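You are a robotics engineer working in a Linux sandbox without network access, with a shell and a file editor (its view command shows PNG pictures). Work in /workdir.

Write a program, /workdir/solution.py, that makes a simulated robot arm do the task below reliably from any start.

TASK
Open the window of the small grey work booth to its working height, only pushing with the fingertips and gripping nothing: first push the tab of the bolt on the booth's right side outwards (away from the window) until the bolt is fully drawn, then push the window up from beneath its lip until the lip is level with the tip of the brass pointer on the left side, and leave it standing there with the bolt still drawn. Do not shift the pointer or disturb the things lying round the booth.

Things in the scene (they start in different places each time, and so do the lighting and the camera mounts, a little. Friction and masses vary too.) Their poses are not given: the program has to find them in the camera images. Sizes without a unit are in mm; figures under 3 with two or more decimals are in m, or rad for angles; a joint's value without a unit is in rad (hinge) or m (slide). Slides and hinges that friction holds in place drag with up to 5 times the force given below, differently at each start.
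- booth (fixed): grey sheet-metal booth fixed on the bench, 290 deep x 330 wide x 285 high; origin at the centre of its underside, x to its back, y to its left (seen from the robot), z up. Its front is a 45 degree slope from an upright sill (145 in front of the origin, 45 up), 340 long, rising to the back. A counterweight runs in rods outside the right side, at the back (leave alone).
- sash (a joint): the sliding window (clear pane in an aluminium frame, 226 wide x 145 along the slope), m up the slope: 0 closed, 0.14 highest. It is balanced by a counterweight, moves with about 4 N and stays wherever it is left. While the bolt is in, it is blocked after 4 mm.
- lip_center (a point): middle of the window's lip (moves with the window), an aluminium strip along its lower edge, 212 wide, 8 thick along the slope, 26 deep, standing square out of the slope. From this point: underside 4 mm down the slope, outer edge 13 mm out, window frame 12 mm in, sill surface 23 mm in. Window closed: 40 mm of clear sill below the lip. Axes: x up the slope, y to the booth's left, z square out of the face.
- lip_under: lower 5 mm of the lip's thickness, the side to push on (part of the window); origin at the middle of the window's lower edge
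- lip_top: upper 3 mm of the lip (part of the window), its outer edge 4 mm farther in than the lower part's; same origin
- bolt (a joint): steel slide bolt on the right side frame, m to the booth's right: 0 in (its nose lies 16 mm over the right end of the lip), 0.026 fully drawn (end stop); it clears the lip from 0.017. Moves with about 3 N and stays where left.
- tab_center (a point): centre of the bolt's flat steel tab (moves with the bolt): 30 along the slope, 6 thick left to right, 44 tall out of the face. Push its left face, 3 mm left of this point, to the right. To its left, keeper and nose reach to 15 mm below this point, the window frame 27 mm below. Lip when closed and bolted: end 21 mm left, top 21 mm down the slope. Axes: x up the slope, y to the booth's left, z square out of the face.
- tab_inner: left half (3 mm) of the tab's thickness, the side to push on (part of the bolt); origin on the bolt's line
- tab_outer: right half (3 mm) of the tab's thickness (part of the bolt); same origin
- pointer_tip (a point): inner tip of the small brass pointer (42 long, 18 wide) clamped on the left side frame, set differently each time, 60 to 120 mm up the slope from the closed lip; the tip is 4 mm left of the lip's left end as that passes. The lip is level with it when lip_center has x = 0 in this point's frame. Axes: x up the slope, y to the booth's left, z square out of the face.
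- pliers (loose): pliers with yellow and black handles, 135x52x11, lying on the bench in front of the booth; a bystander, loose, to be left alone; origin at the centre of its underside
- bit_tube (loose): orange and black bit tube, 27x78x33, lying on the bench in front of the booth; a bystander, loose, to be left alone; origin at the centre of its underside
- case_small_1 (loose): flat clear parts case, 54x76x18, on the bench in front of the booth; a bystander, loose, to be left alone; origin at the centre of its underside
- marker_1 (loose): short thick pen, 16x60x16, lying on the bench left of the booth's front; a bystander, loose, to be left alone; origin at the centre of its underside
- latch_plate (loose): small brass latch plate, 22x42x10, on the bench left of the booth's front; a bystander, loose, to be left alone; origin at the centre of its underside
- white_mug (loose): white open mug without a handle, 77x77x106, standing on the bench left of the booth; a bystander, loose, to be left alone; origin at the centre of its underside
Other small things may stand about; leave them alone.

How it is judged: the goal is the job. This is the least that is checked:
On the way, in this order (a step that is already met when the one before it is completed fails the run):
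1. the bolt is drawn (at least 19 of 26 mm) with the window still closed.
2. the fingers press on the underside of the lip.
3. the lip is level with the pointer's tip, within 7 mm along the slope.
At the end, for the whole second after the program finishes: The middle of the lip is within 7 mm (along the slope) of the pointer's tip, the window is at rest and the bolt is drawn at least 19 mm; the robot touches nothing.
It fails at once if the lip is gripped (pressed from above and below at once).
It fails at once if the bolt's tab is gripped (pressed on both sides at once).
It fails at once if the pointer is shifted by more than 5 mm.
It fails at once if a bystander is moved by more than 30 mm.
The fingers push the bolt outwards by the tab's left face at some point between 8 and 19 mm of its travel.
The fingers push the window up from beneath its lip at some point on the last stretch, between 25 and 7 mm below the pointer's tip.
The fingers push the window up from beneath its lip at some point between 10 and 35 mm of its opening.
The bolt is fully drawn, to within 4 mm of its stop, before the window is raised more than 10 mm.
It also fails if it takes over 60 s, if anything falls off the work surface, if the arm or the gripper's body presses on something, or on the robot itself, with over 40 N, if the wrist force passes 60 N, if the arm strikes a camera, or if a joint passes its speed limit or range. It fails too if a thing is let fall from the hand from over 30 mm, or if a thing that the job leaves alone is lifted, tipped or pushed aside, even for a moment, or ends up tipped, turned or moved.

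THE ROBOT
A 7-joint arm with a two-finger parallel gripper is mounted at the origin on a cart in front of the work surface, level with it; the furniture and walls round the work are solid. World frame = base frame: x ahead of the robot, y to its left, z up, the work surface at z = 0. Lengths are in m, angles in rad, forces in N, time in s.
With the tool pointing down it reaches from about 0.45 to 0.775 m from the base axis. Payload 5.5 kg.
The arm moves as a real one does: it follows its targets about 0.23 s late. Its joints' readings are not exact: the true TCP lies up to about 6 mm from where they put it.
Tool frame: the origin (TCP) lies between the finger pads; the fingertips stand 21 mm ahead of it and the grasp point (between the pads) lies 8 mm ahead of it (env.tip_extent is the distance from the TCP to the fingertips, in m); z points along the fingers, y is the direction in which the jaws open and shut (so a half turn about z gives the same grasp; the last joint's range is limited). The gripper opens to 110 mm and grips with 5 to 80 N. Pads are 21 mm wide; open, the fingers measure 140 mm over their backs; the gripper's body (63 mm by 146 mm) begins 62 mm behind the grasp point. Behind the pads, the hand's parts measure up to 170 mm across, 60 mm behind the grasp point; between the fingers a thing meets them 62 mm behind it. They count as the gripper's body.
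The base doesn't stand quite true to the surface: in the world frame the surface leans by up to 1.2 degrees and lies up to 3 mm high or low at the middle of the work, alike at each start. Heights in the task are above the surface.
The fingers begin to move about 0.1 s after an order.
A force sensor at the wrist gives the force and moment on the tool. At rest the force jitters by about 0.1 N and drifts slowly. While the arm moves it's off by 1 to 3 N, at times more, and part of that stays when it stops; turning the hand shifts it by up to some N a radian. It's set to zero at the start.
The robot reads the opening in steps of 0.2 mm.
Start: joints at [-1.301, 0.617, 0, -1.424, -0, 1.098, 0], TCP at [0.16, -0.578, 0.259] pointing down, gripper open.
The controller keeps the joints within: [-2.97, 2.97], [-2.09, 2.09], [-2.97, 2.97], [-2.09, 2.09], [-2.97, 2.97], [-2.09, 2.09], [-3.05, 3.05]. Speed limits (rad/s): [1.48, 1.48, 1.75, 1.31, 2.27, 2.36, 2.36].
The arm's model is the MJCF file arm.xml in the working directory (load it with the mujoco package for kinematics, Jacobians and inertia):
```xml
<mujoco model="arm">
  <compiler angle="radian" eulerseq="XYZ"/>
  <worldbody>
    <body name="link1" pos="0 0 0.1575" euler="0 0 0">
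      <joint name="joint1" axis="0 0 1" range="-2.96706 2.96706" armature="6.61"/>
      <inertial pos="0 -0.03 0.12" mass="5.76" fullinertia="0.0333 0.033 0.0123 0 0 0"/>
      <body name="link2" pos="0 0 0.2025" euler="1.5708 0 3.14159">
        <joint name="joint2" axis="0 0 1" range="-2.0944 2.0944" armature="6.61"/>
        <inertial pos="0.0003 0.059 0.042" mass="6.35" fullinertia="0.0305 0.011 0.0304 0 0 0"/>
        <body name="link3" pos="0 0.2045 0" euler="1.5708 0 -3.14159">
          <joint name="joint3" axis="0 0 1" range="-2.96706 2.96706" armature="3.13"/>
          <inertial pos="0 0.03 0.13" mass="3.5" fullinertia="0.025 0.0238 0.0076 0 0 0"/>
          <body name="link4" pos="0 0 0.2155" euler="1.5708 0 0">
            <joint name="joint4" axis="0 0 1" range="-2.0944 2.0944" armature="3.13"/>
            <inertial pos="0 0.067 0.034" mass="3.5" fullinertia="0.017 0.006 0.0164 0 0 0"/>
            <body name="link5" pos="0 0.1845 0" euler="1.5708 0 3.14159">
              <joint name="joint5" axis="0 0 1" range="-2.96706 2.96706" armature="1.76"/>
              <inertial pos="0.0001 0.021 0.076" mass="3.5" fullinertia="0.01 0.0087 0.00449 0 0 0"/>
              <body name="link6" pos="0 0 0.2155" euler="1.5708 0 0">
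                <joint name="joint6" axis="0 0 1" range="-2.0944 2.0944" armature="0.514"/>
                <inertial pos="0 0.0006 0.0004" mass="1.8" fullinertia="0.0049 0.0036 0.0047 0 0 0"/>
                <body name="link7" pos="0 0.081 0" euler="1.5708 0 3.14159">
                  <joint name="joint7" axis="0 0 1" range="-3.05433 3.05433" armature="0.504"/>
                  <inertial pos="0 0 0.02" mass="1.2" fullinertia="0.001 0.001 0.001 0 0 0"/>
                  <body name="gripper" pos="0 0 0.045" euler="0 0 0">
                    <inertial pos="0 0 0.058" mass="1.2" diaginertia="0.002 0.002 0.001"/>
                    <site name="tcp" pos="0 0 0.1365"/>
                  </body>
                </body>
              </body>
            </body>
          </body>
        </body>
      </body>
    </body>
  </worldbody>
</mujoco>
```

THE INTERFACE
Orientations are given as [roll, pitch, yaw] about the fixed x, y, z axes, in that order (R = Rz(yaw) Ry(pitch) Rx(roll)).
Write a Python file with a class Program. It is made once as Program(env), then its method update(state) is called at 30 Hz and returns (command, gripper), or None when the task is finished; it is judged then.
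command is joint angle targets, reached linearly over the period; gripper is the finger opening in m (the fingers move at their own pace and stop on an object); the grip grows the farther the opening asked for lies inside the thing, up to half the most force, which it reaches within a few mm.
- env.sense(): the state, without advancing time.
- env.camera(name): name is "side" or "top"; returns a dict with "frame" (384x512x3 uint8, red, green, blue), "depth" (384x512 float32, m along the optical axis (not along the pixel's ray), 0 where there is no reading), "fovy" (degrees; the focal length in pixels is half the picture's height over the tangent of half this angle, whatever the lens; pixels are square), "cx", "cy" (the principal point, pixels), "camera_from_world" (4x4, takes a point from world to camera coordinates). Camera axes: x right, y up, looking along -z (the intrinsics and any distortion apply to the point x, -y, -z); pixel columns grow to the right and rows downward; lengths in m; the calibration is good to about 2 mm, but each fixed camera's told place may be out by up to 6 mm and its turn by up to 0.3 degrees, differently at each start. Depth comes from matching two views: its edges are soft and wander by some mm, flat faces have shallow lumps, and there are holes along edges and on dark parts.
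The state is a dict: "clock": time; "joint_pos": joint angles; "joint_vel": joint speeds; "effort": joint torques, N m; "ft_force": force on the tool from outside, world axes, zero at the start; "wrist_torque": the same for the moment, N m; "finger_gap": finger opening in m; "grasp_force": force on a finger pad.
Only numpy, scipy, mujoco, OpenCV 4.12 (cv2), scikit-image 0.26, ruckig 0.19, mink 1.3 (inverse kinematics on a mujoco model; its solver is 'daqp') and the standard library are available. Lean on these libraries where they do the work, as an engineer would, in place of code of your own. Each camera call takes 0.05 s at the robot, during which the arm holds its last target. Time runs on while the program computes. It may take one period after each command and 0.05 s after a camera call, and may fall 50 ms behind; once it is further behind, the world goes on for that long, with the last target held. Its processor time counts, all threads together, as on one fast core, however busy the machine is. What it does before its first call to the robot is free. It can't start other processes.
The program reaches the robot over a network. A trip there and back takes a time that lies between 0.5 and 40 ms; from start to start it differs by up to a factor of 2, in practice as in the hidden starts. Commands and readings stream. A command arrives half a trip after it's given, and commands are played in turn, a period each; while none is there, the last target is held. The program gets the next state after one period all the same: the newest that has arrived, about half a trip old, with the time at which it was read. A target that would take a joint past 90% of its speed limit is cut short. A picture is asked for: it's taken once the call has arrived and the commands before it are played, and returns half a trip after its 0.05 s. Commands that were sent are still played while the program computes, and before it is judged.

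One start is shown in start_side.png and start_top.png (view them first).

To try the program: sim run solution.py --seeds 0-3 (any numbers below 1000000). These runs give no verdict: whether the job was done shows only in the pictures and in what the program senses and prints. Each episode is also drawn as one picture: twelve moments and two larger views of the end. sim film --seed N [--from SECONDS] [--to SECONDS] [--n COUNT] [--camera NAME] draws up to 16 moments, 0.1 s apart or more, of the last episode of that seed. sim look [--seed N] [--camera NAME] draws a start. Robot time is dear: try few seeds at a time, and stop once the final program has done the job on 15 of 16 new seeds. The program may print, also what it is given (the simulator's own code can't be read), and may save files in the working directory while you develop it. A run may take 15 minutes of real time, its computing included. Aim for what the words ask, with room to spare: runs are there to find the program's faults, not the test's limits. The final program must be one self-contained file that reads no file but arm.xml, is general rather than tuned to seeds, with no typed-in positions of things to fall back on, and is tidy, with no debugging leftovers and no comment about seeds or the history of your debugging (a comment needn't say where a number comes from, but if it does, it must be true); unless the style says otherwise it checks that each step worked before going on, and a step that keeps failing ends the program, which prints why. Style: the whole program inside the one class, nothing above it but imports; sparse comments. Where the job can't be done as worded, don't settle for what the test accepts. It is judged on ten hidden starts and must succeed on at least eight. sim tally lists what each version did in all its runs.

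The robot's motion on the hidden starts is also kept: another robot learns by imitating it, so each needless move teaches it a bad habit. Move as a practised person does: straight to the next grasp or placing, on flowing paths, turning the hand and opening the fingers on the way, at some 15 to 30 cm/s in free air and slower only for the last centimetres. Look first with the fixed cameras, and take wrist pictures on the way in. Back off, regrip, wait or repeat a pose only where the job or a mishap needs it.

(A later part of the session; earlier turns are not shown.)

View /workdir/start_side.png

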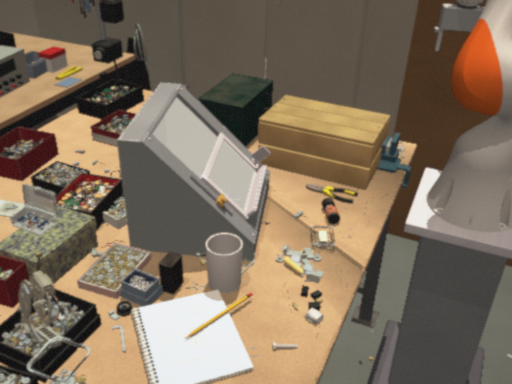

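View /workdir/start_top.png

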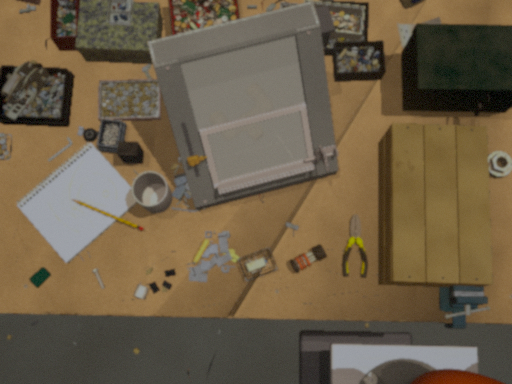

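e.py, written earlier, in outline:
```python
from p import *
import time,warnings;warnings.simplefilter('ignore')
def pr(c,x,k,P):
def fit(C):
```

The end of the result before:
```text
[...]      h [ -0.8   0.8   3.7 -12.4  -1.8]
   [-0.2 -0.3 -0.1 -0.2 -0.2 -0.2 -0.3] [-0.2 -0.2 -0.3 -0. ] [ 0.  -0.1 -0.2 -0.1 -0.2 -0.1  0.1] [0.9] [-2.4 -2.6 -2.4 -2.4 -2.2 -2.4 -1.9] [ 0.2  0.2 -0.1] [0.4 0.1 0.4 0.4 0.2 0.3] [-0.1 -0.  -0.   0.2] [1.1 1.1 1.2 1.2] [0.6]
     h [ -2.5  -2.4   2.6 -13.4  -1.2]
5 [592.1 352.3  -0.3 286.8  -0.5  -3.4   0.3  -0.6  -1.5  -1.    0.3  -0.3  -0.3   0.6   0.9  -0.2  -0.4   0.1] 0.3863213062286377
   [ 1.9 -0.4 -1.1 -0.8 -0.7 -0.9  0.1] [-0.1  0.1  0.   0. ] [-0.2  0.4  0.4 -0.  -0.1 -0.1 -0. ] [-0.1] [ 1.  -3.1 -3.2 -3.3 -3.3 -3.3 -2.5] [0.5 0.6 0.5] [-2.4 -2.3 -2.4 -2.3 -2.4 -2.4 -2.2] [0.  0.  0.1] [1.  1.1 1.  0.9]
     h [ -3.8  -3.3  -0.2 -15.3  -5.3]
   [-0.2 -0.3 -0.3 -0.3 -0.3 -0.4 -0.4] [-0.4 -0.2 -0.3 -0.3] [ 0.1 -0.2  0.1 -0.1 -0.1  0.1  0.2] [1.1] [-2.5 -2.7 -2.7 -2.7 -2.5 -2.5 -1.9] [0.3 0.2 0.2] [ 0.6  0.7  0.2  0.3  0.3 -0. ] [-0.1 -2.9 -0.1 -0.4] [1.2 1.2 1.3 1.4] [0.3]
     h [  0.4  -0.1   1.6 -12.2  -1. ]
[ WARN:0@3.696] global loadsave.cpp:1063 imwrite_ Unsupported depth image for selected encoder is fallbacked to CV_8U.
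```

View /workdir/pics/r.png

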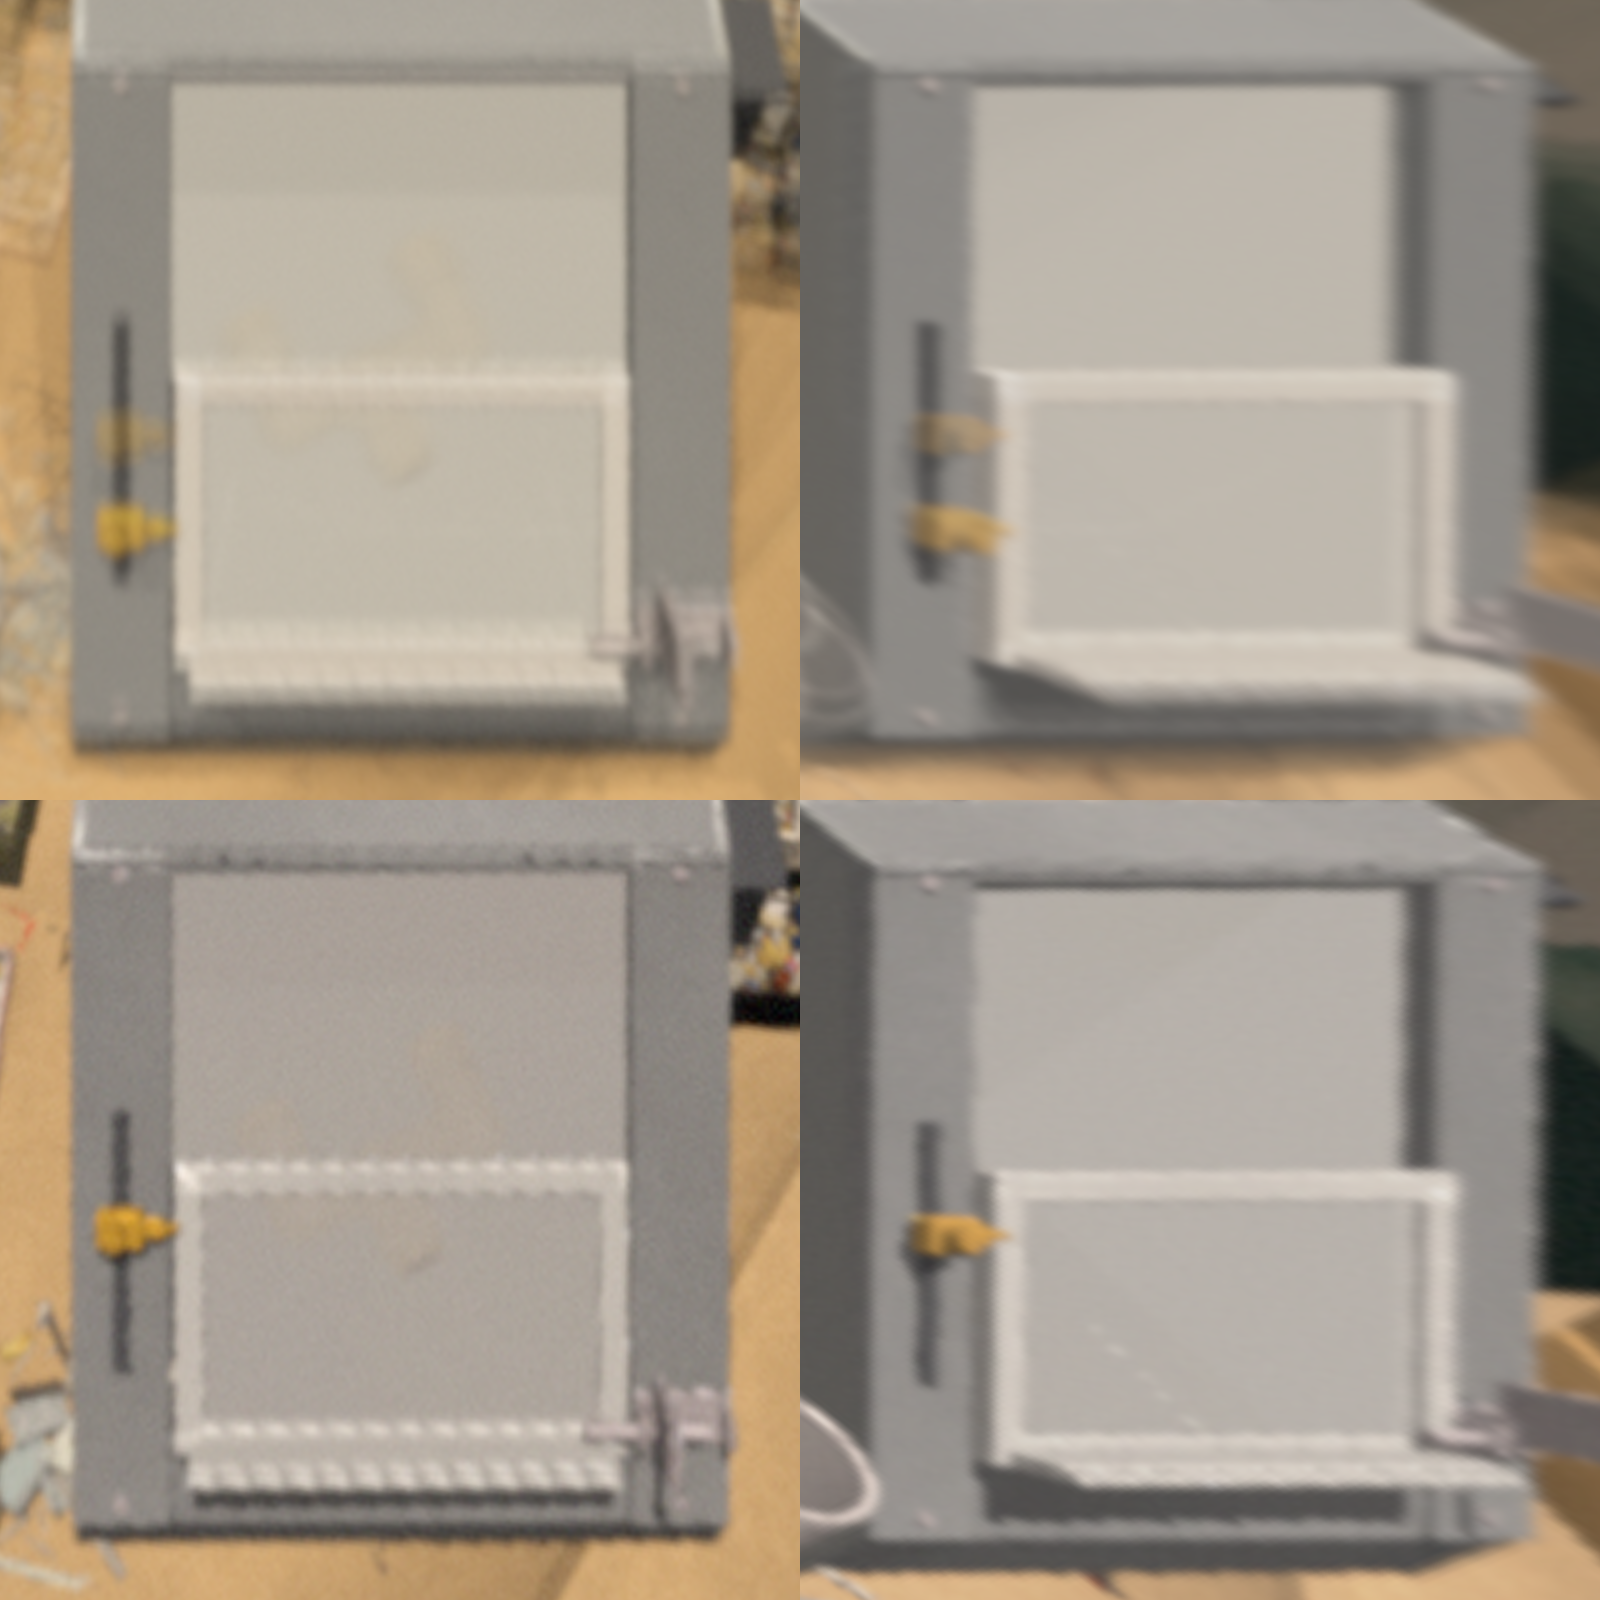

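```bash
cd /workdir; cat > e2.py <<'E'
import e
from e import *
np.set_printoptions(precision=1,suppress=True,linewidth=200)
both=[(F(0,165,0),F(340,165,0)),(F(100,-165,0),F(300,-165,0)),(B(145,165,285),B(145,-165,285)),(F(328,114,0),F(328,-90,0)),(F(195,114,0),F(328,114,0)),(F(40,106,32.5),F(40,-106,32.5))]
E['top']=both+[(F(195,-114,0),F(328,-114,0))]
E['side']=both+[(B(145,165,0),B(145,165,285)),(B(145,165,0),B(-60,165,0))]
RR=[]
for i in range(6):
    C=[load(i,n) for n in E];x,obs=fit(C);print(i,x*1000);rr=[];rays=[]
    for k,(P,N,D,I) in enumerate(obs):
        r=(pr(C[k],x,k,P)*N).sum(1)-D;rr+=[np.median(r[I==j]) for j in range(I.max()+1)]
        o=[]
        for h in(4,8,12):
            X,Y=np.meshgrid(np.arange(.08,.19,.0005),np.arange(.16,.1,-.0005),indexing='ij')
            uv=pr(C[k],x,k,(np.stack([X,Y,0*X+h/1000],-1)@RF.T+OF).reshape(-1,3)).reshape(*X.shape,2).astype(np.float32)
            im=cv2.remap(C[k]['frame'],uv,None,cv2.INTER_CUBIC);w=im[...,0]-im[...,2];w-=np.median(w);mx=w.max();w=np.clip(w/mx-.3,0,.3)
            o+=[(w*X).sum()/w.sum()*1000,(w*Y).sum()/w.sum()*1000]
        print('    ',np.array(o),mx,(w>0).sum()/4)
    RR.append(rr)
    P=C[0]['P'].reshape(-1,3);P=np.vstack([P,C[1]['P'].reshape(-1,3)]);r=np.hypot(*P[:,:2].T);m=(r>.35)&(r<.7)&(P[:,1]<.08)&(P[:,0]>.28);print('tallest on swing',np.percentile(P[m,2],[99,100])*1000)
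print(np.array(RR))
E
python e2.py
```

```text
0 [612.9 357.8  -0.5 266.1   0.6  -5.6   1.7  -1.1   1.8  -1.9  -1.4  -0.1  -1.7   1.2  -2.9   3.1   1.4  -1. ]
     [104.4 135.8 106.7 135.7 109.  135.7] 111.76294 786.25
     [105.2 126.8 107.3 133.1 109.3 139.3] 115.71679 841.75
tallest on swing [158.8 162.8]
1 [611.1 299.1  -0.5 120.9   1.5  -3.   -0.    1.7  -1.8   0.9   0.8   1.4   0.   -1.7   0.8  -0.9  -0.4  -1.6]
     [151.3 135.5 153.4 135.4 155.6 135.3] 107.950165 758.5
     [154.5 127.9 155.5 133.3 156.6 138.7] 119.51883 771.75
tallest on swing [152.  187.3]
2 [613.3 291.8  -0.  263.5   3.4  -2.9  -0.3  -0.4   1.6  -0.9   0.1  -0.4   0.3   0.4  -1.7   1.9   0.4   0.7]
     [106.9 136.  109.2 136.1 111.5 136.2] 118.70589 784.75
     [107.6 132.5 109.8 139.1 111.7 143.2] 127.89391 779.25
tallest on swing [160.3 164.8]
3 [615.  324.5   1.4 115.3  -0.6  -7.    0.4  -1.3   0.7  -2.1  -0.    0.6  -0.4   1.3   2.3  -0.8  -1.4  -0.7]
     [151.6 136.1 153.7 135.9 155.9 135.7] 104.69213 734.25
     [154.6 127.5 155.5 132.6 156.3 137.6] 118.627975 739.75
tallest on swing [160.5 164. ]
4 [620.7 312.3  -1.5 254.9  -2.9  -1.1  -1.3  -0.1  -1.6  -0.1   1.7   0.2   1.3   0.1  -1.8   1.5  -0.    0.8]
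     [107.6 135.8 109.9 135.9 112.2 135.9] 114.56732 750.75
     [108.3 125.1 110.4 131.4 112.5 137.8] 110.87931 806.0
tallest on swing [145.9 149.2]
5 [593.  352.4  -0.4 288.3  -3.4  -3.1   0.4  -0.6  -2.   -1.    0.3  -0.2  -0.4   0.6   1.1  -0.3  -0.5  -0. ]
     [108.6 135.7 110.9 135.6 113.3 135.6] 119.470566 759.75
     [108.7 123.8 111.2 130.5 113.7 137.2] 129.0782 882.25
tallest on swing [149.8 153.3]
[[-0.1 -1.4  0.   0.1  0.2 -0.2  0.6 -0.2 -0.2 -0.1 -0.3  0.1  0.3  0.5 -0.2]
 [-0.3 -0.1 -0.   0.   0.2 -0.   0.4 -0.2 -0.3 -0.2 -0.8  0.2  0.7  0.5  0. ]
 [-0.2 -0.2  0.3 -0.1  0.3 -0.2  0.5 -0.4 -0.2  0.   0.   0.7  0.5 -0.2 -0.9]
 [-0.1  0.   0.1 -0.  -0.1 -0.2  0.7 -0.1 -0.8 -0.1 -1.1  0.   0.1  0.5 -0.1]
 [-0.2  0.   0.1 -0.1  0.2 -0.   1.1 -0.1 -0.2 -0.1 -0.3  0.   0.4  0.3 -0.1]
 [-0.6 -0.1  0.  -0.1  0.1 -0.   0.5 -0.2 -0.2 -0.1 -0.1  0.1  0.2  0.2 -0.4]]
```

```bash
cd /workdir; cat > solution.py <<'E'
import cv2
import mink
import mujoco
import numpy as np
from ruckig import InputParameter, OutputParameter, Result, Ruckig
from scipy import ndimage
from scipy.optimize import least_squares
from scipy.spatial.transform import Rotation, Slerp


class Program:
    """Draws the booth's bolt and raises its window to the pointer, with shut fingers."""

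    DT = 1 / 30

    # Face frame: origin mid-way along the slope's foot, x up the slope, y left, z out of the face.
    FACE_ORIGIN = np.array([-0.145, 0.0, 0.045])
    FACE_AXES = Rotation.from_euler("y", -np.pi / 4).as_matrix()
    LIP_UNDER, LIP_MIDDLE, LIP_EDGE = 0.040, 0.044, 0.0325
    TAB_X, TAB_LEFT, BOLT_TRAVEL = 0.069, -0.124, 0.026
    POINTER_Z = 0.009

    HALF_PAD, HALF_FINGERS = 0.0105, 0.015
    STANDOFF = 0.016
    FREE_SPEED, TOUCH_SPEED, ACCEL = 0.29, 0.025, 0.5
    MIN_WRIST_REACH, SHOULDER = 0.44, np.array([0.0, 0.0, 0.36])

    class Failure(Exception):
        pass

    def __init__(self, env):
        self.env = env
        model = mujoco.MjModel.from_xml_path("arm.xml")
        self.arm = mink.Configuration(model)
        self.measured = mink.Configuration(model)
        self.hand = mink.FrameTask("tcp", "site", position_cost=1.0, orientation_cost=0.2)
        self.posture = mink.PostureTask(model, cost=[0, 0, 3e-4, 0, 0, 0, 0])
        self.limits = [mink.ConfigurationLimit(model, min_distance_from_limits=0.03)]
        self.state = env.sense()
        self.arm.update(self.state["joint_pos"])
        self.posture.set_target_from_configuration(self.arm)
        self.steps = self.job()

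    def update(self, state):
        self.state = state
        try:
            return next(self.steps), 0.0
        except StopIteration:
            return None
        except self.Failure as why:
            print("Stopped:", why)
            return None

    # ---- The job ----

    def job(self):
        self.locate_booth()
        self.rise = self.locate_pointer() - self.LIP_MIDDLE
        self.tip, self.turn = self.sensed_tip()
        yield from self.draw_bolt()
        yield from self.raise_window()

    def draw_bolt(self):
        right = np.array([0.0, -1.0, 0.0])
        start = np.array([self.TAB_X, self.TAB_LEFT + self.HALF_FINGERS + self.STANDOFF, 0.038])
        turn = self.squarest_hand(start + 0.05 * right, 0.0)
        corner = start - 0.010 * right
        above = self.to_world(corner)
        here = self.to_world(self.tip)
        above[2] = here[2]
        outward = here[:2] / np.linalg.norm(here[:2]) + above[:2] / np.linalg.norm(above[:2])
        swing = np.append(outward / (outward @ outward) * 2 * np.linalg.norm(above[:2]), here[2])
        yield from self.glide([self.to_face(swing), self.to_face(above), corner, start],
                              [0.3, 0.11, 0.010], turn, self.TOUCH_SPEED)
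        yield from self.push(right, self.BOLT_TRAVEL + 0.002, 0.03)

    def raise_window(self):
        up = np.array([1.0, 0.0, 0.0])
        start = np.array([self.LIP_UNDER - self.HALF_PAD - self.STANDOFF, 0.020, 0.015])
        turn = self.squarest_hand(start + [-0.010, 0, 0.02], 0.26)
        axis = turn.as_matrix()[:, 2]
        start[0] -= (self.LIP_EDGE - start[2]) * axis[0] / axis[2]
        corner = start - 0.008 * up
        off = self.tip + [0, 0.015, 0]
        over = self.LIP_EDGE + 0.032
        yield from self.glide([off, [off[0], off[1] + 0.03, over], [corner[0], corner[1], over], corner, start],
                              [0.012, 0.025, 0.035, 0.008], turn, self.TOUCH_SPEED)
        yield from self.push(up, self.rise, 0.08)
        off = self.tip - 0.012 * up
        yield from self.glide([off, off + [0, 0, 0.06]], [0.010], self.turn, 0.0)
        for _ in range(10):
            yield self.arm.q

    # ---- Motion ----

    def to_world(self, point):
        return self.face_turn.apply(point) + self.face_place

    def to_face(self, point):
        return self.face_turn.inv().apply(point - self.face_place)

    def sensed_tip(self):
        self.measured.update(self.state["joint_pos"])
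        pose = self.measured.get_transform_frame_to_world("tcp", "site").as_matrix()
        tip = pose[:3, 3] + self.env.tip_extent * pose[:3, 2]
        return self.to_face(tip), self.face_turn.inv() * Rotation.from_matrix(pose[:3, :3])

    def aim(self, tip, turn):
        self.tip, self.turn = tip, turn
        axes = (self.face_turn * turn).as_matrix()
        tcp = self.to_world(tip) - self.env.tip_extent * axes[:, 2]
        self.hand.set_target(mink.SE3.from_rotation_and_translation(mink.SO3.from_matrix(axes), tcp))
        for _ in range(2):
            speed = mink.solve_ik(self.arm, [self.hand, self.posture], self.DT, "daqp",
                                  damping=1e-4, limits=self.limits)
            self.arm.integrate_inplace(speed, self.DT)
        return self.arm.q

    def squarest_hand(self, tip, lean):
        """The hand as square to the face as the elbow's range allows, leaning `lean` to the left."""
        length = self.env.tip_extent + np.linalg.norm(
            self.arm.data.site("tcp").xpos - self.arm.data.body("link6").xpos)
        for pitch in np.radians(np.arange(8, 46)):
            turn = Rotation.from_euler("yxy", [np.pi, -lean, pitch])
            wrist = self.to_world(tip - turn.apply([0, 0, length]))
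            if np.linalg.norm(wrist - self.SHOULDER) > self.MIN_WRIST_REACH:
                return turn
        raise self.Failure("the booth stands too close to the robot")

    def glide(self, points, radii, turn, end_speed):
        """Moves the fingertips along a polyline with rounded corners, turning the hand on the way."""
        points = np.array([self.tip, *points])
        u = np.linspace(0, 1, 200)[:, None]
        parts = [points[:1]]
        for before, corner, after, radius in zip(points, points[1:], points[2:], radii):
            a, b = ((p - corner) * radius / np.linalg.norm(p - corner) for p in (before, after))
            parts.append(corner + (1 - u) ** 2 * a + u ** 2 * b)
        line = np.vstack(parts + [points[-1:]])
        along = np.append(0, np.cumsum(np.linalg.norm(np.diff(line, axis=0), axis=1)))

        def place(s):
            return np.stack([np.interp(s, along, column) for column in line.T], -1)

        s, ds = np.linspace(0, along[-1], int(along[-1] / 0.001) + 3, retstep=True)
        bend = np.linalg.norm(np.gradient(np.gradient(place(s), ds, axis=0), ds, axis=0), axis=1)
        squared = np.minimum(self.FREE_SPEED ** 2, self.ACCEL / (bend + 1e-9))
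        squared[0], squared[-1] = 0.0, end_speed ** 2
        ramp = 2 * self.ACCEL * s
        squared = np.minimum.accumulate(squared - ramp) + ramp
        squared = np.minimum.accumulate((squared + ramp)[::-1])[::-1] - ramp
        speed = np.sqrt(squared.clip(0))
        times = np.append(0, np.cumsum(2 * ds / (speed[1:] + speed[:-1])))
        ticks = np.linspace(0, times[-1], round(times[-1] / self.DT) + 1)[1:]
        done = np.interp(ticks, times, s)
        share = np.clip(done / (0.85 * s[-1]), 0, 1)
        turns = Slerp([0, 1], Rotation.concatenate([self.turn, turn]))(share ** 2 * (3 - 2 * share))
        for tip, hand in zip(place(done), turns):
            yield self.aim(tip, hand)

    def push(self, direction, travel, speed):
        origin = self.tip
        ruckig, goal, step = Ruckig(1, self.DT), InputParameter(1), OutputParameter(1)
        goal.current_position, goal.current_velocity = [0.0], [self.TOUCH_SPEED]
        goal.max_velocity, goal.max_acceleration, goal.max_jerk = [self.TOUCH_SPEED], [0.2], [2.0]
        goal.target_position = [self.STANDOFF + 0.03]
        touch, free = None, []
        while True:
            at = (self.sensed_tip()[0] - origin) @ direction
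            force = -self.state["ft_force"] @ self.face_turn.apply(direction)
            if touch is None:
                if at > 0.002 and force - np.median(free[-8:]) > 2:
                    touch = at
                    print("touch", at)
                    goal.target_position, goal.max_velocity = [touch + travel], [speed]
                free.append(force)
            if force > 35:
                break
            result = ruckig.update(goal, step)
            step.pass_to_input(goal)
            yield self.aim(origin + step.new_position[0] * direction, self.turn)
            if result == Result.Finished:
                break
        for _ in range(15):
            yield self.arm.q

    # ---- Vision ----

    def look(self, name):
        view = dict(self.env.camera(name))
        view["frame"] = view["frame"].astype(np.float32)
        view["focal"] = view["frame"].shape[0] / 2 / np.tan(np.radians(view["fovy"]) / 2)
        return view

    @staticmethod
    def project(view, camera_from_face, points):
        p = points @ camera_from_face[:3, :3].T + camera_from_face[:3, 3]
        return [view["cx"], view["cy"]] + view["focal"] * p[..., :2] / p[..., 2:] * [-1, 1]

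    @staticmethod
    def sample(view, pixels):
        return cv2.remap(view["frame"], pixels.astype(np.float32), None, cv2.INTER_CUBIC,
                         borderMode=cv2.BORDER_REPLICATE)

    def rectify(self, name, xs, ys, z):
        """The camera's latest picture laid onto a grid parallel to the face."""
        grid = np.stack(np.broadcast_arrays(xs[:, None], ys, z), -1)
        view = self.views[name]
        return self.sample(view, self.project(view, self.mounts[name], grid))

    def find_slope(self, view):
        """Rough x, y and yaw of the booth, from the largest 45 degree surface in the depth picture."""
        depth = view["depth"][::2, ::2]
        valid = depth > 0
        v, u = 2 * np.indices(depth.shape)
        rays = np.dstack([u - view["cx"], view["cy"] - v, np.full(u.shape, -view["focal"])]) / view["focal"]
        pose = view["camera_from_world"]
        cloud = (rays * depth[..., None] - pose[:3, 3]) @ pose[:3, :3]
        weight = cv2.GaussianBlur(valid.astype(float), (0, 0), 1.5)[..., None]
        smooth = cv2.GaussianBlur(cloud * valid[..., None], (0, 0), 1.5) / (weight + 1e-9)
        normal = np.cross(*np.gradient(smooth, axis=(0, 1)))
        normal /= np.linalg.norm(normal, axis=2, keepdims=True) + 1e-12
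        sloped = (abs(normal[..., 2] - np.sqrt(0.5)) < 0.15) & (normal[..., 0] < 0)
        sloped &= (cloud[..., 2] > 0.04) & (cloud[..., 2] < 0.3)
        labels, count = ndimage.label(ndimage.binary_opening(ndimage.binary_closing(sloped), iterations=2))
        sizes = np.bincount(labels.ravel())[1:]
        if count == 0 or sizes.max() < 1500:
            raise self.Failure("the booth's sloping front is not in view")
        points = cloud[(labels == 1 + sizes.argmax()) & valid]
        uphill = np.linalg.lstsq(np.c_[points[:, :2], np.ones(len(points))], points[:, 2], rcond=None)[0]
        yaw = np.arctan2(uphill[1], uphill[0])
        axes = Rotation.from_euler("z", yaw).as_matrix()
        local = points @ axes
        back = np.median(local[:, 0] - local[:, 2]) + self.FACE_ORIGIN[2] - self.FACE_ORIGIN[0]
        left = np.percentile(local[:, 1], [1, 99]).mean()
        return axes @ [back, left, 0], yaw

    def booth_edges(self):
        """End points, in the face frame, of the edges that each camera sees clearly."""
        def upright(*ends):
            return (np.array(ends) - 1000 * self.FACE_ORIGIN) @ self.FACE_AXES

        shared = [[(0, 165, 0), (340, 165, 0)], [(100, -165, 0), (300, -165, 0)],    # sides of the slope
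                  [(328, 114, 0), (328, -90, 0)], [(195, 114, 0), (328, 114, 0)],    # opening
                  [(40, 106, 32.5), (40, -106, 32.5)],                               # lip
                  upright((145, 165, 285), (145, -165, 285))]                        # back of the roof
        right_of_opening = [[(195, -115, 0), (328, -115, 0)]]
        left_wall = [upright((145, 165, 0), (145, 165, 285)), upright((145, 165, 0), (-60, 165, 0))]
        return {"top": np.array(shared + right_of_opening) / 1000, "side": np.array(shared + left_wall) / 1000}

    def match_edges(self, view, mount, edges, reach):
        """Model points, edge normals in the picture, and where along those the real edges lie."""
        offsets = np.arange(-reach, reach + 0.01, 0.125)
        found = []
        for a, b in edges:
            pieces = round(np.linalg.norm(b - a) / 0.05)
            points = a + np.linspace(0.06, 0.94, 10 * pieces)[:, None] * (b - a)
            pixels = self.project(view, mount, points)
            du, dv = pixels[-1] - pixels[0]
            normal = np.array([-dv, du]) / np.hypot(du, dv)
            strips = self.sample(view, pixels[:, None] + offsets[:, None] * normal)
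            strips = strips.reshape(pieces, 10, -1, 3).mean(1)
            contrast = np.linalg.norm(ndimage.gaussian_filter1d(strips, 4, axis=1, order=1), axis=2)
            middles = points.reshape(pieces, 10, 3).mean(1)
            seen = self.project(view, mount, middles) @ normal + offsets[contrast.argmax(1)]
            found.append((middles, np.tile(normal, (pieces, 1)), seen))
        return [np.concatenate(column) for column in zip(*found)]

    def locate_booth(self):
        """Fits the booth's pose and both cameras' mounting errors to the booth's edges."""
        edges = self.booth_edges()
        self.views = {name: self.look(name) for name in edges}
        place, yaw = self.find_slope(self.views["top"])
        prior = np.r_[place, yaw, np.zeros(14)]
        spread = np.r_[1, 1, 0.002, 1, 0.01, 0.01, np.tile([0.003] * 3 + [0.0026] * 3, 2)]

        def transform(axes, shift):
            return np.vstack([np.c_[axes, shift], [0, 0, 0, 1]])

        def unpack(x):
            booth = Rotation.from_euler("zyx", x[3:6]).as_matrix()
            face = transform(booth @ self.FACE_AXES, booth @ self.FACE_ORIGIN + x[:3])
            return face, {name: transform(cv2.Rodrigues(error[3:])[0], error[:3])
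                          @ self.views[name]["camera_from_world"] @ face
                          for name, error in zip(edges, x[6:].reshape(2, 6))}

        def misfit(x, matches):
            mounts = unpack(x)[1]
            return np.concatenate([(self.project(self.views[name], mounts[name], points) * normals).sum(1) - seen
                                   for name, (points, normals, seen) in matches.items()])

        def cost(x, matches, scale):
            r = misfit(x, matches) / scale
            return np.r_[2 * scale * np.sign(r) * np.sqrt(np.log1p(r ** 2)), (x - prior) / spread]

        x = prior
        for reach in (10, 6, 3):
            mounts = unpack(x)[1]
            matches = {name: self.match_edges(self.views[name], mounts[name], edges[name], reach) for name in edges}
            x = least_squares(cost, x, args=(matches, reach / 6), x_scale=0.01, ftol=1e-3, max_nfev=15).x
        self.quality = np.mean(abs(misfit(x, matches)) < 1)
        self.x = x
        if self.quality < 0.6:
            raise self.Failure("the booth's edges do not match the pictures")
        face, self.mounts = unpack(x)
        self.face_turn, self.face_place = Rotation.from_matrix(face[:3, :3]), face[:3, 3]

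    def locate_pointer(self):
        """The brass pointer's place along the slope."""
        xs, ys = self.LIP_MIDDLE + np.arange(0.035, 0.145, 0.001), np.arange(0.100, 0.157, 0.001)
        found = []
        for name in self.views:
            patch = self.rectify(name, xs, ys, self.POINTER_Z)
            brass = patch[..., 0] - patch[..., 2]
            brass -= np.median(brass)
            if brass.max() > 30:
                found.append(np.average(xs, weights=np.clip(brass / brass.max() - 0.3, 0, 0.3).sum(1)))
        self.found = found
        if not found or np.ptp(found) > 0.006:
            raise self.Failure("the pointer cannot be made out")
        return np.mean(found)
E
cat > off.py <<'E'
import pickle,numpy as np,time,glob,sys
from solution import Program
np.set_printoptions(precision=2,suppress=True,linewidth=200)
class Env:
    tip_extent=.021
    def __init__(s,f): s.d=pickle.load(open(f,'rb'))
    def sense(s): return dict(s.d['state'])
    def camera(s,n): return s.d[n][0]
class P(Program):
    def push(s,d,tr,v,*a,**k):
        o=s.tip;print('  axis',s.turn.as_matrix()[:,2],s.arm.q)
        for t in np.arange(0,tr+.016,v/30): yield s.aim(o+t*d,s.turn)
if __name__=='__main__':
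  for f in sorted(glob.glob('data/s*.pkl')):
    e=Env(f);p=P(e);st=e.sense();Q=[];T=[];W=[];Er=[]
    while 1:
        t=time.process_time();r=p.update(st);T.append(time.process_time()-t)
        if r is None:break
        Q.append(r[0]);st['joint_pos']=r[0];W.append(p.to_world(p.tip));Er.append(np.linalg.norm(p.sensed_tip()[0]-p.tip))
    Q=np.array(Q);W=np.array(W);print(f,p.x[:6]*1000,p.quality,np.array(p.found)*1000,len(Q)/30,T[0],max(T[1:]),np.median(T),max(Er))
    print('  ',abs(Q).max(0),abs(np.diff(Q,axis=0)).max(0)*30,W[W[:,1]<.1,2].min())
E
python off.py
```

```text
  axis [-0.33  0.   -0.95] [ 0.48  0.58 -0.01 -1.98 -0.6   0.16  0.78]
  axis [-0.13 -0.26 -0.96] [ 1.47  0.98 -0.72 -1.91 -0.47  0.15  1.37]
data/s0.pkl [613.02 357.97  -0.54 266.17   0.7   -5.12] 0.9154929577464789 [107.22 107.67] 10.866666666666667 0.15510298500000008 0.0017652310000000337 0.0004749870000000378 0.0011760598081126234
   [1.54 0.99 0.76 2.06 0.63 1.1  1.39] [2.08 0.97 1.51 0.72 0.44 0.48 1.1 ] 0.2374907263329655
  axis [-0.45  0.   -0.89] [ 0.25  0.56  0.2  -1.97 -0.57  0.37  0.79]
  axis [-0.13 -0.26 -0.96] [ 1.3   0.89 -0.52 -1.94 -0.99  0.32  1.9 ]
data/s1.pkl [611.04 299.09  -0.43 121.27   1.49  -2.88] 0.9859154929577465 [154.   155.76] 11.0 0.10820579600000002 0.0022105049999998627 0.0006033220000001283 0.0032393110581343428
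   [1.36 0.9  0.53 2.06 1.   1.1  1.93] [2.32 0.77 1.53 0.56 0.91 0.45 2.36] 0.23750008689057192
  axis [-0.39 -0.   -0.92] [ 0.18  0.56  0.18 -2.   -0.52  0.23  0.54]
  axis [-0.31 -0.26 -0.91] [ 1.1   0.79 -0.42 -1.96 -0.71  0.26  1.3 ]
data/s2.pkl [613.31 291.64   0.05 263.23   2.77  -3.19] 0.8732394366197183 [109.82 110.03] 10.366666666666667 0.08495048500000002 0.0015347170000001853 0.00029999099999999945 0.0037097927525179737
   [1.3  0.8  0.48 2.06 0.72 1.1  1.32] [1.93 0.47 1.23 0.54 0.44 0.49 1.55] 0.23677922436276466
  axis [-0.42  0.   -0.91] [ 0.37  0.57  0.14 -1.96 -0.61  0.35  0.9 ]
  axis [-0.13 -0.26 -0.96] [ 1.26  0.89 -0.44 -1.87 -0.95  0.41  1.86]
data/s3.pkl [615.03 324.49   1.41 114.91  -1.47  -7.7 ] 0.9014084507042254 [154.28 155.82] 11.3 0.12314927200000003 0.0015421380000000262 0.00042771800000007687 2.000755954275529e-06
   [1.32 0.89 0.46 2.04 0.96 1.1  1.88] [1.99 0.74 1.34 0.64 0.84 0.44 2.01] 0.23754233151726228
  axis [-0.36 -0.   -0.93] [ 0.3   0.57  0.09 -2.   -0.55  0.18  0.64]
  axis [-0.22 -0.26 -0.94] [ 1.31  0.9  -0.63 -1.96 -0.55  0.15  1.31]
data/s4.pkl [620.73 312.24  -1.51 254.7   -2.5   -1.24] 0.9577464788732394 [110.48 110.87] 10.5 0.08527611700000026 0.0014574279999997053 0.00032470049999999695 0.004259474704944199
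   [1.39 0.91 0.68 2.06 0.61 1.1  1.33] [2.15 0.74 1.5  0.59 0.39 0.49 1.34] 0.23750092474878512
  axis [-0.41  0.   -0.91] [ 0.33  0.57  0.16 -1.98 -0.57  0.27  0.69]
  axis [-0.18 -0.26 -0.95] [ 1.41  0.91 -0.63 -1.96 -0.75  0.17  1.58]
data/s5.pkl [592.74 352.82  -0.28 288.74  -3.37  -2.6 ] 0.9154929577464789 [111.63 111.97] 10.833333333333334 0.09030564900000027 0.0012712409999999785 0.00029478149999984105 0.004427710856958515
   [1.48 0.92 0.66 2.06 0.77 1.1  1.6 ] [2.3  0.77 1.6  0.66 0.51 0.46 1.76] 0.23748285919021686
```

```bash
cd /workdir; cat > k.py <<'E'
from off import *
import mink
from scipy.optimize import least_squares
from scipy.spatial.transform import Rotation as Ro
for f in(0,1,2):
    e=Env(f'data/s{f}.pkl');p=P(e);p.locate_booth()
    def ik(tip,turn,q3,q0):
        def r(q):
            p.state['joint_pos']=q;t,R=p.sensed_tip();return np.r_[t-tip,.3*(R*turn.inv()).as_rotvec(),q[2]-q3]
        return least_squares(r,q0).x
    for q3 in(-.5,0,.4):
      for lean in(0,.13,.26):
        a=np.array([.069,-.14,.038]);b=np.array([.0,.02,.03]);ta=p.squarest_hand(a,0);tb=p.squarest_hand(b,lean)
        qa=ik(a,ta,q3,[.3,.5,0,-1.9,0,.4,0]);qb=ik(b,tb,q3,qa);qc=ik(b+[.14,0,-.015],tb,q3,qb)
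        print(f,q3,lean,np.degrees(np.arcsin([ta.as_matrix()[0,2],tb.as_matrix()[0,2]])).round(),qa,qb,qc)
E
python k.py
```

```text
0 -0.5 0 [-19. -17.] [ 0.78  0.63 -0.5  -2.    1.11  0.24 -0.89] [ 1.16  0.77 -0.5  -2.01  1.47  0.07 -0.86] [ 1.02  0.72 -0.5  -1.71  0.36  0.34  0.13]
0 -0.5 0.13 [-19. -11.] [ 0.78  0.63 -0.5  -2.    1.11  0.24 -0.89] [ 1.26  0.82 -0.5  -2.01  1.62 -0.12 -0.89] [ 1.11  0.74 -0.5  -1.73  2.87 -0.29 -2.32]
0 -0.5 0.26 [-19.  -8.] [ 0.78  0.63 -0.5  -2.    1.11  0.24 -0.89] [ 1.34  0.87 -0.5  -1.96  1.95 -0.28 -1.13] [ 1.16  0.79 -0.5  -1.7   2.53 -0.4  -1.92]
0 0 0 [-19. -17.] [ 0.37  0.57  0.   -2.   -0.4   0.13  0.49] [ 0.75  0.7   0.   -2.01 -1.6   0.23  2.04] [ 0.66  0.66  0.   -1.71 -0.53  0.37  0.85]
0 0 0.13 [-19. -11.] [ 0.37  0.57  0.   -2.   -0.4   0.13  0.49] [ 0.86  0.74 -0.   -2.01 -1.68  0.43  2.22] [ 0.74  0.68  0.   -1.73 -1.02  0.45  1.39]
0 0 0.26 [-19.  -8.] [ 0.37  0.57  0.   -2.   -0.4   0.13  0.49] [ 0.93  0.79  0.   -1.96 -1.54  0.6   2.16] [ 0.81  0.73 -0.   -1.7  -1.15  0.61  1.57]
0 0.4 0 [-19. -17.] [ 0.04  0.61  0.4  -2.   -1.19  0.27  1.18] [ 0.43  0.75  0.4  -2.01 -1.69  0.46  1.99] [ 0.37  0.7   0.4  -1.71 -1.    0.51  1.19]
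0 0.4 0.13 [-19. -11.] [ 0.04  0.61  0.4  -2.   -1.19  0.27  1.18] [ 0.53  0.79  0.4  -2.01 -1.76  0.68  2.15] [ 0.45  0.72  0.4  -1.73 -1.32  0.64  1.55]
0 0.4 0.26 [-19.  -8.] [ 0.04  0.61  0.4  -2.   -1.19  0.27  1.18] [ 0.61  0.84  0.4  -1.96 -1.68  0.85  2.15] [ 0.52  0.77  0.4  -1.7  -1.4   0.81  1.66]
1 -0.5 0 [-27. -22.] [ 0.72  0.59 -0.5  -2.    0.63  0.35 -0.35] [ 1.11  0.75 -0.5  -2.01  0.6   0.15  0.08] [ 0.96  0.7  -0.5  -1.71  0.29  0.45  0.26]
1 -0.5 0.13 [-27. -15.] [ 0.72  0.59 -0.5  -2.    0.63  0.35 -0.35] [ 1.22  0.79 -0.5  -2.01  2.41 -0.17 -1.61] [ 1.05  0.72 -0.5  -1.74  2.94 -0.39 -2.33]
1 -0.5 0.26 [-27.  -8.] [ 0.72  0.59 -0.5  -2.    0.63  0.35 -0.35] [ 1.32  0.86 -0.5  -1.98  2.09 -0.34 -1.17] [ 1.13  0.77 -0.5  -1.74  2.49 -0.45 -1.8 ]
1 0 0 [-27. -22.] [ 0.31  0.54  0.   -2.   -0.21  0.3   0.38] [ 0.71  0.68 -0.   -2.01 -1.08  0.25  1.62] [ 0.6   0.64  0.   -1.71 -0.41  0.47  0.81]
1 0 0.13 [-27. -15.] [ 0.31  0.54  0.   -2.   -0.21  0.3   0.38] [ 0.82  0.72  0.   -2.01 -1.39  0.44  2.03] [ 0.68  0.66  0.   -1.74 -0.86  0.52  1.31]
1 0 0.26 [-27.  -8.] [ 0.31  0.54  0.   -2.   -0.21  0.3   0.38] [ 0.91  0.79 -0.   -1.98 -1.44  0.64  2.19] [ 0.77  0.7   0.   -1.74 -1.14  0.66  1.65]
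1 0.4 0 [-27. -22.] [-0.01  0.57  0.4  -2.   -0.77  0.39  0.87] [ 0.38  0.72  0.4  -2.01 -1.41  0.46  1.83] [ 0.3   0.68  0.4  -1.71 -0.84  0.58  1.12]
1 0.4 0.13 [-27. -15.] [-0.01  0.57  0.4  -2.   -0.77  0.39  0.87] [ 0.49  0.77  0.4  -2.01 -1.57  0.67  2.07] [ 0.39  0.7   0.4  -1.74 -1.17  0.69  1.49]
1 0.4 0.26 [-27.  -8.] [-0.01  0.57  0.4  -2.   -0.77  0.39  0.87] [ 0.59  0.83  0.4  -1.98 -1.61  0.9   2.21] [ 0.47  0.74  0.4  -1.74 -1.37  0.86  1.75]
2 -0.5 0 [-23. -28.] [ 0.63  0.61 -0.5  -2.01  0.98  0.33 -0.9 ] [ 1.    0.73 -0.5  -2.    0.82  0.29 -0.38] [ 0.88  0.7  -0.5  -1.66  0.43  0.59 -0.06]
2 -0.5 0.13 [-23. -24.] [ 0.63  0.61 -0.5  -2.01  0.98  0.33 -0.9 ] [ 1.09  0.74 -0.5  -2.01  0.23  0.2   0.29] [ 0.96  0.71 -0.5  -1.69  0.14  0.51  0.26]
2 -0.5 0.26 [-23. -18.] [ 0.63  0.61 -0.5  -2.01  0.98  0.33 -0.9 ] [ 1.18  0.78 -0.5  -2.    2.57 -0.23 -1.95] [ 1.04  0.73 -0.5  -1.71  2.92 -0.48 -2.47]
2 0 0 [-23. -28.] [ 0.22  0.55  0.   -2.01  0.06  0.21 -0.1 ] [ 0.59  0.66  0.   -2.   -0.43  0.23  0.74] [ 0.53  0.65  0.   -1.66 -0.15  0.55  0.38]
2 0 0.13 [-23. -24.] [ 0.22  0.55  0.   -2.01  0.06  0.21 -0.1 ] [ 0.68  0.68 -0.   -2.01 -0.99  0.32  1.37] [ 0.6   0.65 -0.   -1.69 -0.47  0.56  0.74]
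2 0 0.26 [-23. -18.] [ 0.22  0.55  0.   -2.01  0.06  0.21 -0.1 ] [ 0.78  0.71  0.   -2.    1.88 -0.47 -1.41] [ 0.68  0.67  0.   -1.71  2.35 -0.61 -2.04]
2 0.4 0 [-23. -28.] [-0.1   0.59  0.4  -2.01 -0.78  0.28  0.66] [ 0.27  0.7   0.4  -2.   -1.08  0.38  1.27] [ 0.24  0.68  0.4  -1.66 -0.58  0.62  0.7 ]
2 0.4 0.13 [-23. -24.] [-0.1   0.59  0.4  -2.01 -0.78  0.28  0.66] [ 0.36  0.72  0.4  -2.01 -1.32  0.53  1.59] [ 0.31  0.69  0.4  -1.69 -0.85  0.67  1.  ]
2 0.4 0.26 [-23. -18.] [-0.1   0.59  0.4  -2.01 -0.78  0.28  0.66] [ 0.45  0.76  0.4  -2.   -1.47  0.7   1.82] [ 0.39  0.71  0.4  -1.71 -1.1   0.77  1.28]
```

```bash
cd /workdir; python - <<'E'
s=open('solution.py').read()
s=s.replace("cost=[0, 0, 3e-4, 0","cost=[0, 0, 0.1, 0").replace("0.02], 0.26)","0.02], 0.13)")
s=s.replace("""        turns = Slerp([0, 1], Rotation.concatenate([self.turn, turn]))(share ** 2 * (3 - 2 * share))
        for tip, hand in zip(place(done), turns):
""","""        share = share ** 2 * (3 - 2 * share)
        turns = Slerp([0, 1], Rotation.concatenate([self.turn, turn]))(share)
        swivels = np.interp(share, [0, 1], [self.arm.q[2], self.ELBOW_SWIVEL])
        for tip, hand, swivel in zip(place(done), turns, swivels):
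            self.posture.set_target(np.array([0, 0, swivel, 0, 0, 0, 0]))
""").replace("""
    class Failure""","""    ELBOW_SWIVEL = 0.5  # keeps the wrist clear of its singularity

    class Failure""")
open('solution.py','w').write(s)
E
python off.py
cat > mk.sh <<'E'
sed 's/^class Program:/class Base:/' solution.py > dbg.py
cat >> dbg.py <<'X'

import pickle
class Program(Base):
    def __init__(s,env):
        super().__init__(env);s.log=[];s.pics=[]
    def look(s,n):
        v=super().look(n);s.pics.append((n,v));return v
    def update(s,st):
        r=super().update(st)
        if hasattr(s,'tip'): s.log.append(np.r_[st['clock'],s.tip,s.sensed_tip()[0],s.face_turn.inv().apply(st['ft_force']),st['joint_pos']])
        if r is None:
            s.look('top');s.look('side')
            h=int(abs(s.pics[0][1]['camera_from_world']).sum()*1e7)%100000;print('id',h,'rise',getattr(s,'rise',0))
            pickle.dump({k:getattr(s,k,None) for k in('log','pics','mounts','rise','face_place')},open(f'data/r{h}.pkl','wb'))
        return r
X
E
sh mk.sh
```

```text
  axis [-0.33  0.   -0.95] [ 0.07  0.64  0.5  -1.98 -1.29  0.38  1.34]
  axis [-0.21 -0.13 -0.97] [ 0.43  0.84  0.5  -1.96 -1.74  0.72  2.05]
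data/s0.pkl [613.02 357.97  -0.54 266.17   0.7   -5.12] 0.9154929577464789 [107.22 107.67] 10.9 0.10145348900000006 0.0018250829999999496 0.0002669360000000509 0.002140372775046819
   [1.3  0.9  0.5  2.06 1.76 1.1  2.08] [0.78 0.45 0.19 0.72 1.3  0.76 1.35] 0.2374907263329655
  axis [-0.45  0.   -0.89] [ 0.01  0.61  0.5  -1.97 -0.91  0.47  1.06]
  axis [-0.27 -0.13 -0.95] [ 0.39  0.82  0.5  -1.96 -1.57  0.73  2.  ]
data/s1.pkl [611.04 299.09  -0.43 121.27   1.49  -2.88] 0.9859154929577465 [154.   155.76] 11.033333333333333 0.07314610499999996 0.001378584000000016 0.00025502849999992083 0.001968684807520883
   [1.3  0.82 0.5  2.06 1.59 1.1  2.03] [0.83 0.43 0.22 0.56 1.25 0.65 1.72] 0.23750008689057192
  axis [-0.39 -0.   -0.92] [-0.07  0.61  0.5  -2.   -1.    0.35  0.95]
  axis [-0.4  -0.13 -0.91] [ 0.27  0.78  0.5  -1.96 -1.38  0.59  1.59]
data/s2.pkl [613.31 291.64   0.05 263.23   2.77  -3.19] 0.8732394366197183 [109.82 110.03] 10.366666666666667 0.09973318099999995 0.002802348000000121 0.0004742865000000318 0.001972844793544309
   [1.3  0.78 0.5  2.06 1.41 1.1  1.63] [0.73 0.45 0.22 0.54 1.18 0.5  1.23] 0.23677922436276466
  axis [-0.42  0.   -0.91] [ 0.08  0.62  0.5  -1.96 -1.01  0.48  1.21]
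  axis [-0.14 -0.13 -0.98] [ 0.47  0.86  0.5  -1.95 -1.75  0.85  2.22]
data/s3.pkl [615.03 324.49   1.41 114.91  -1.47  -7.7 ] 0.9014084507042254 [154.28 155.82] 11.3 0.10918292200000002 0.0015064160000002325 0.0003672684999999065 0.002132500562558823
   [1.3  0.87 0.5  2.06 1.76 1.1  2.25] [0.91 0.47 0.2  0.64 1.48 0.96 1.99] 0.23754233151726228
  axis [-0.36 -0.   -0.93] [-0.03  0.63  0.5  -2.   -1.18  0.34  1.16]
  axis [-0.34 -0.13 -0.93] [ 0.32  0.8   0.5  -1.95 -1.53  0.62  1.77]
data/s4.pkl [620.73 312.24  -1.51 254.7   -2.5   -1.24] 0.9577464788732394 [110.48 110.87] 10.5 0.1087063119999998 0.00166974799999986 0.0003618154999998069 0.0014118645118952455
   [1.3  0.81 0.5  2.06 1.55 1.1  1.81] [0.73 0.45 0.21 0.59 1.31 0.58 1.36] 0.23750092474878512
  axis [-0.41  0.   -0.91] [ 0.06  0.62  0.5  -1.98 -1.02  0.4   1.05]
  axis [-0.32 -0.13 -0.94] [ 0.41  0.8   0.5  -1.96 -1.54  0.65  1.84]
data/s5.pkl [592.74 352.82  -0.28 288.74  -3.37  -2.6 ] 0.9154929577464789 [111.63 111.97] 10.833333333333334 0.08038514100000027 0.0016104759999997498 0.0002624224999998592 0.0015844159183698789
   [1.3  0.85 0.5  2.06 1.56 1.1  1.88] [0.76 0.43 0.2  0.66 1.09 0.59 1.57] 0.23748285919021686
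```

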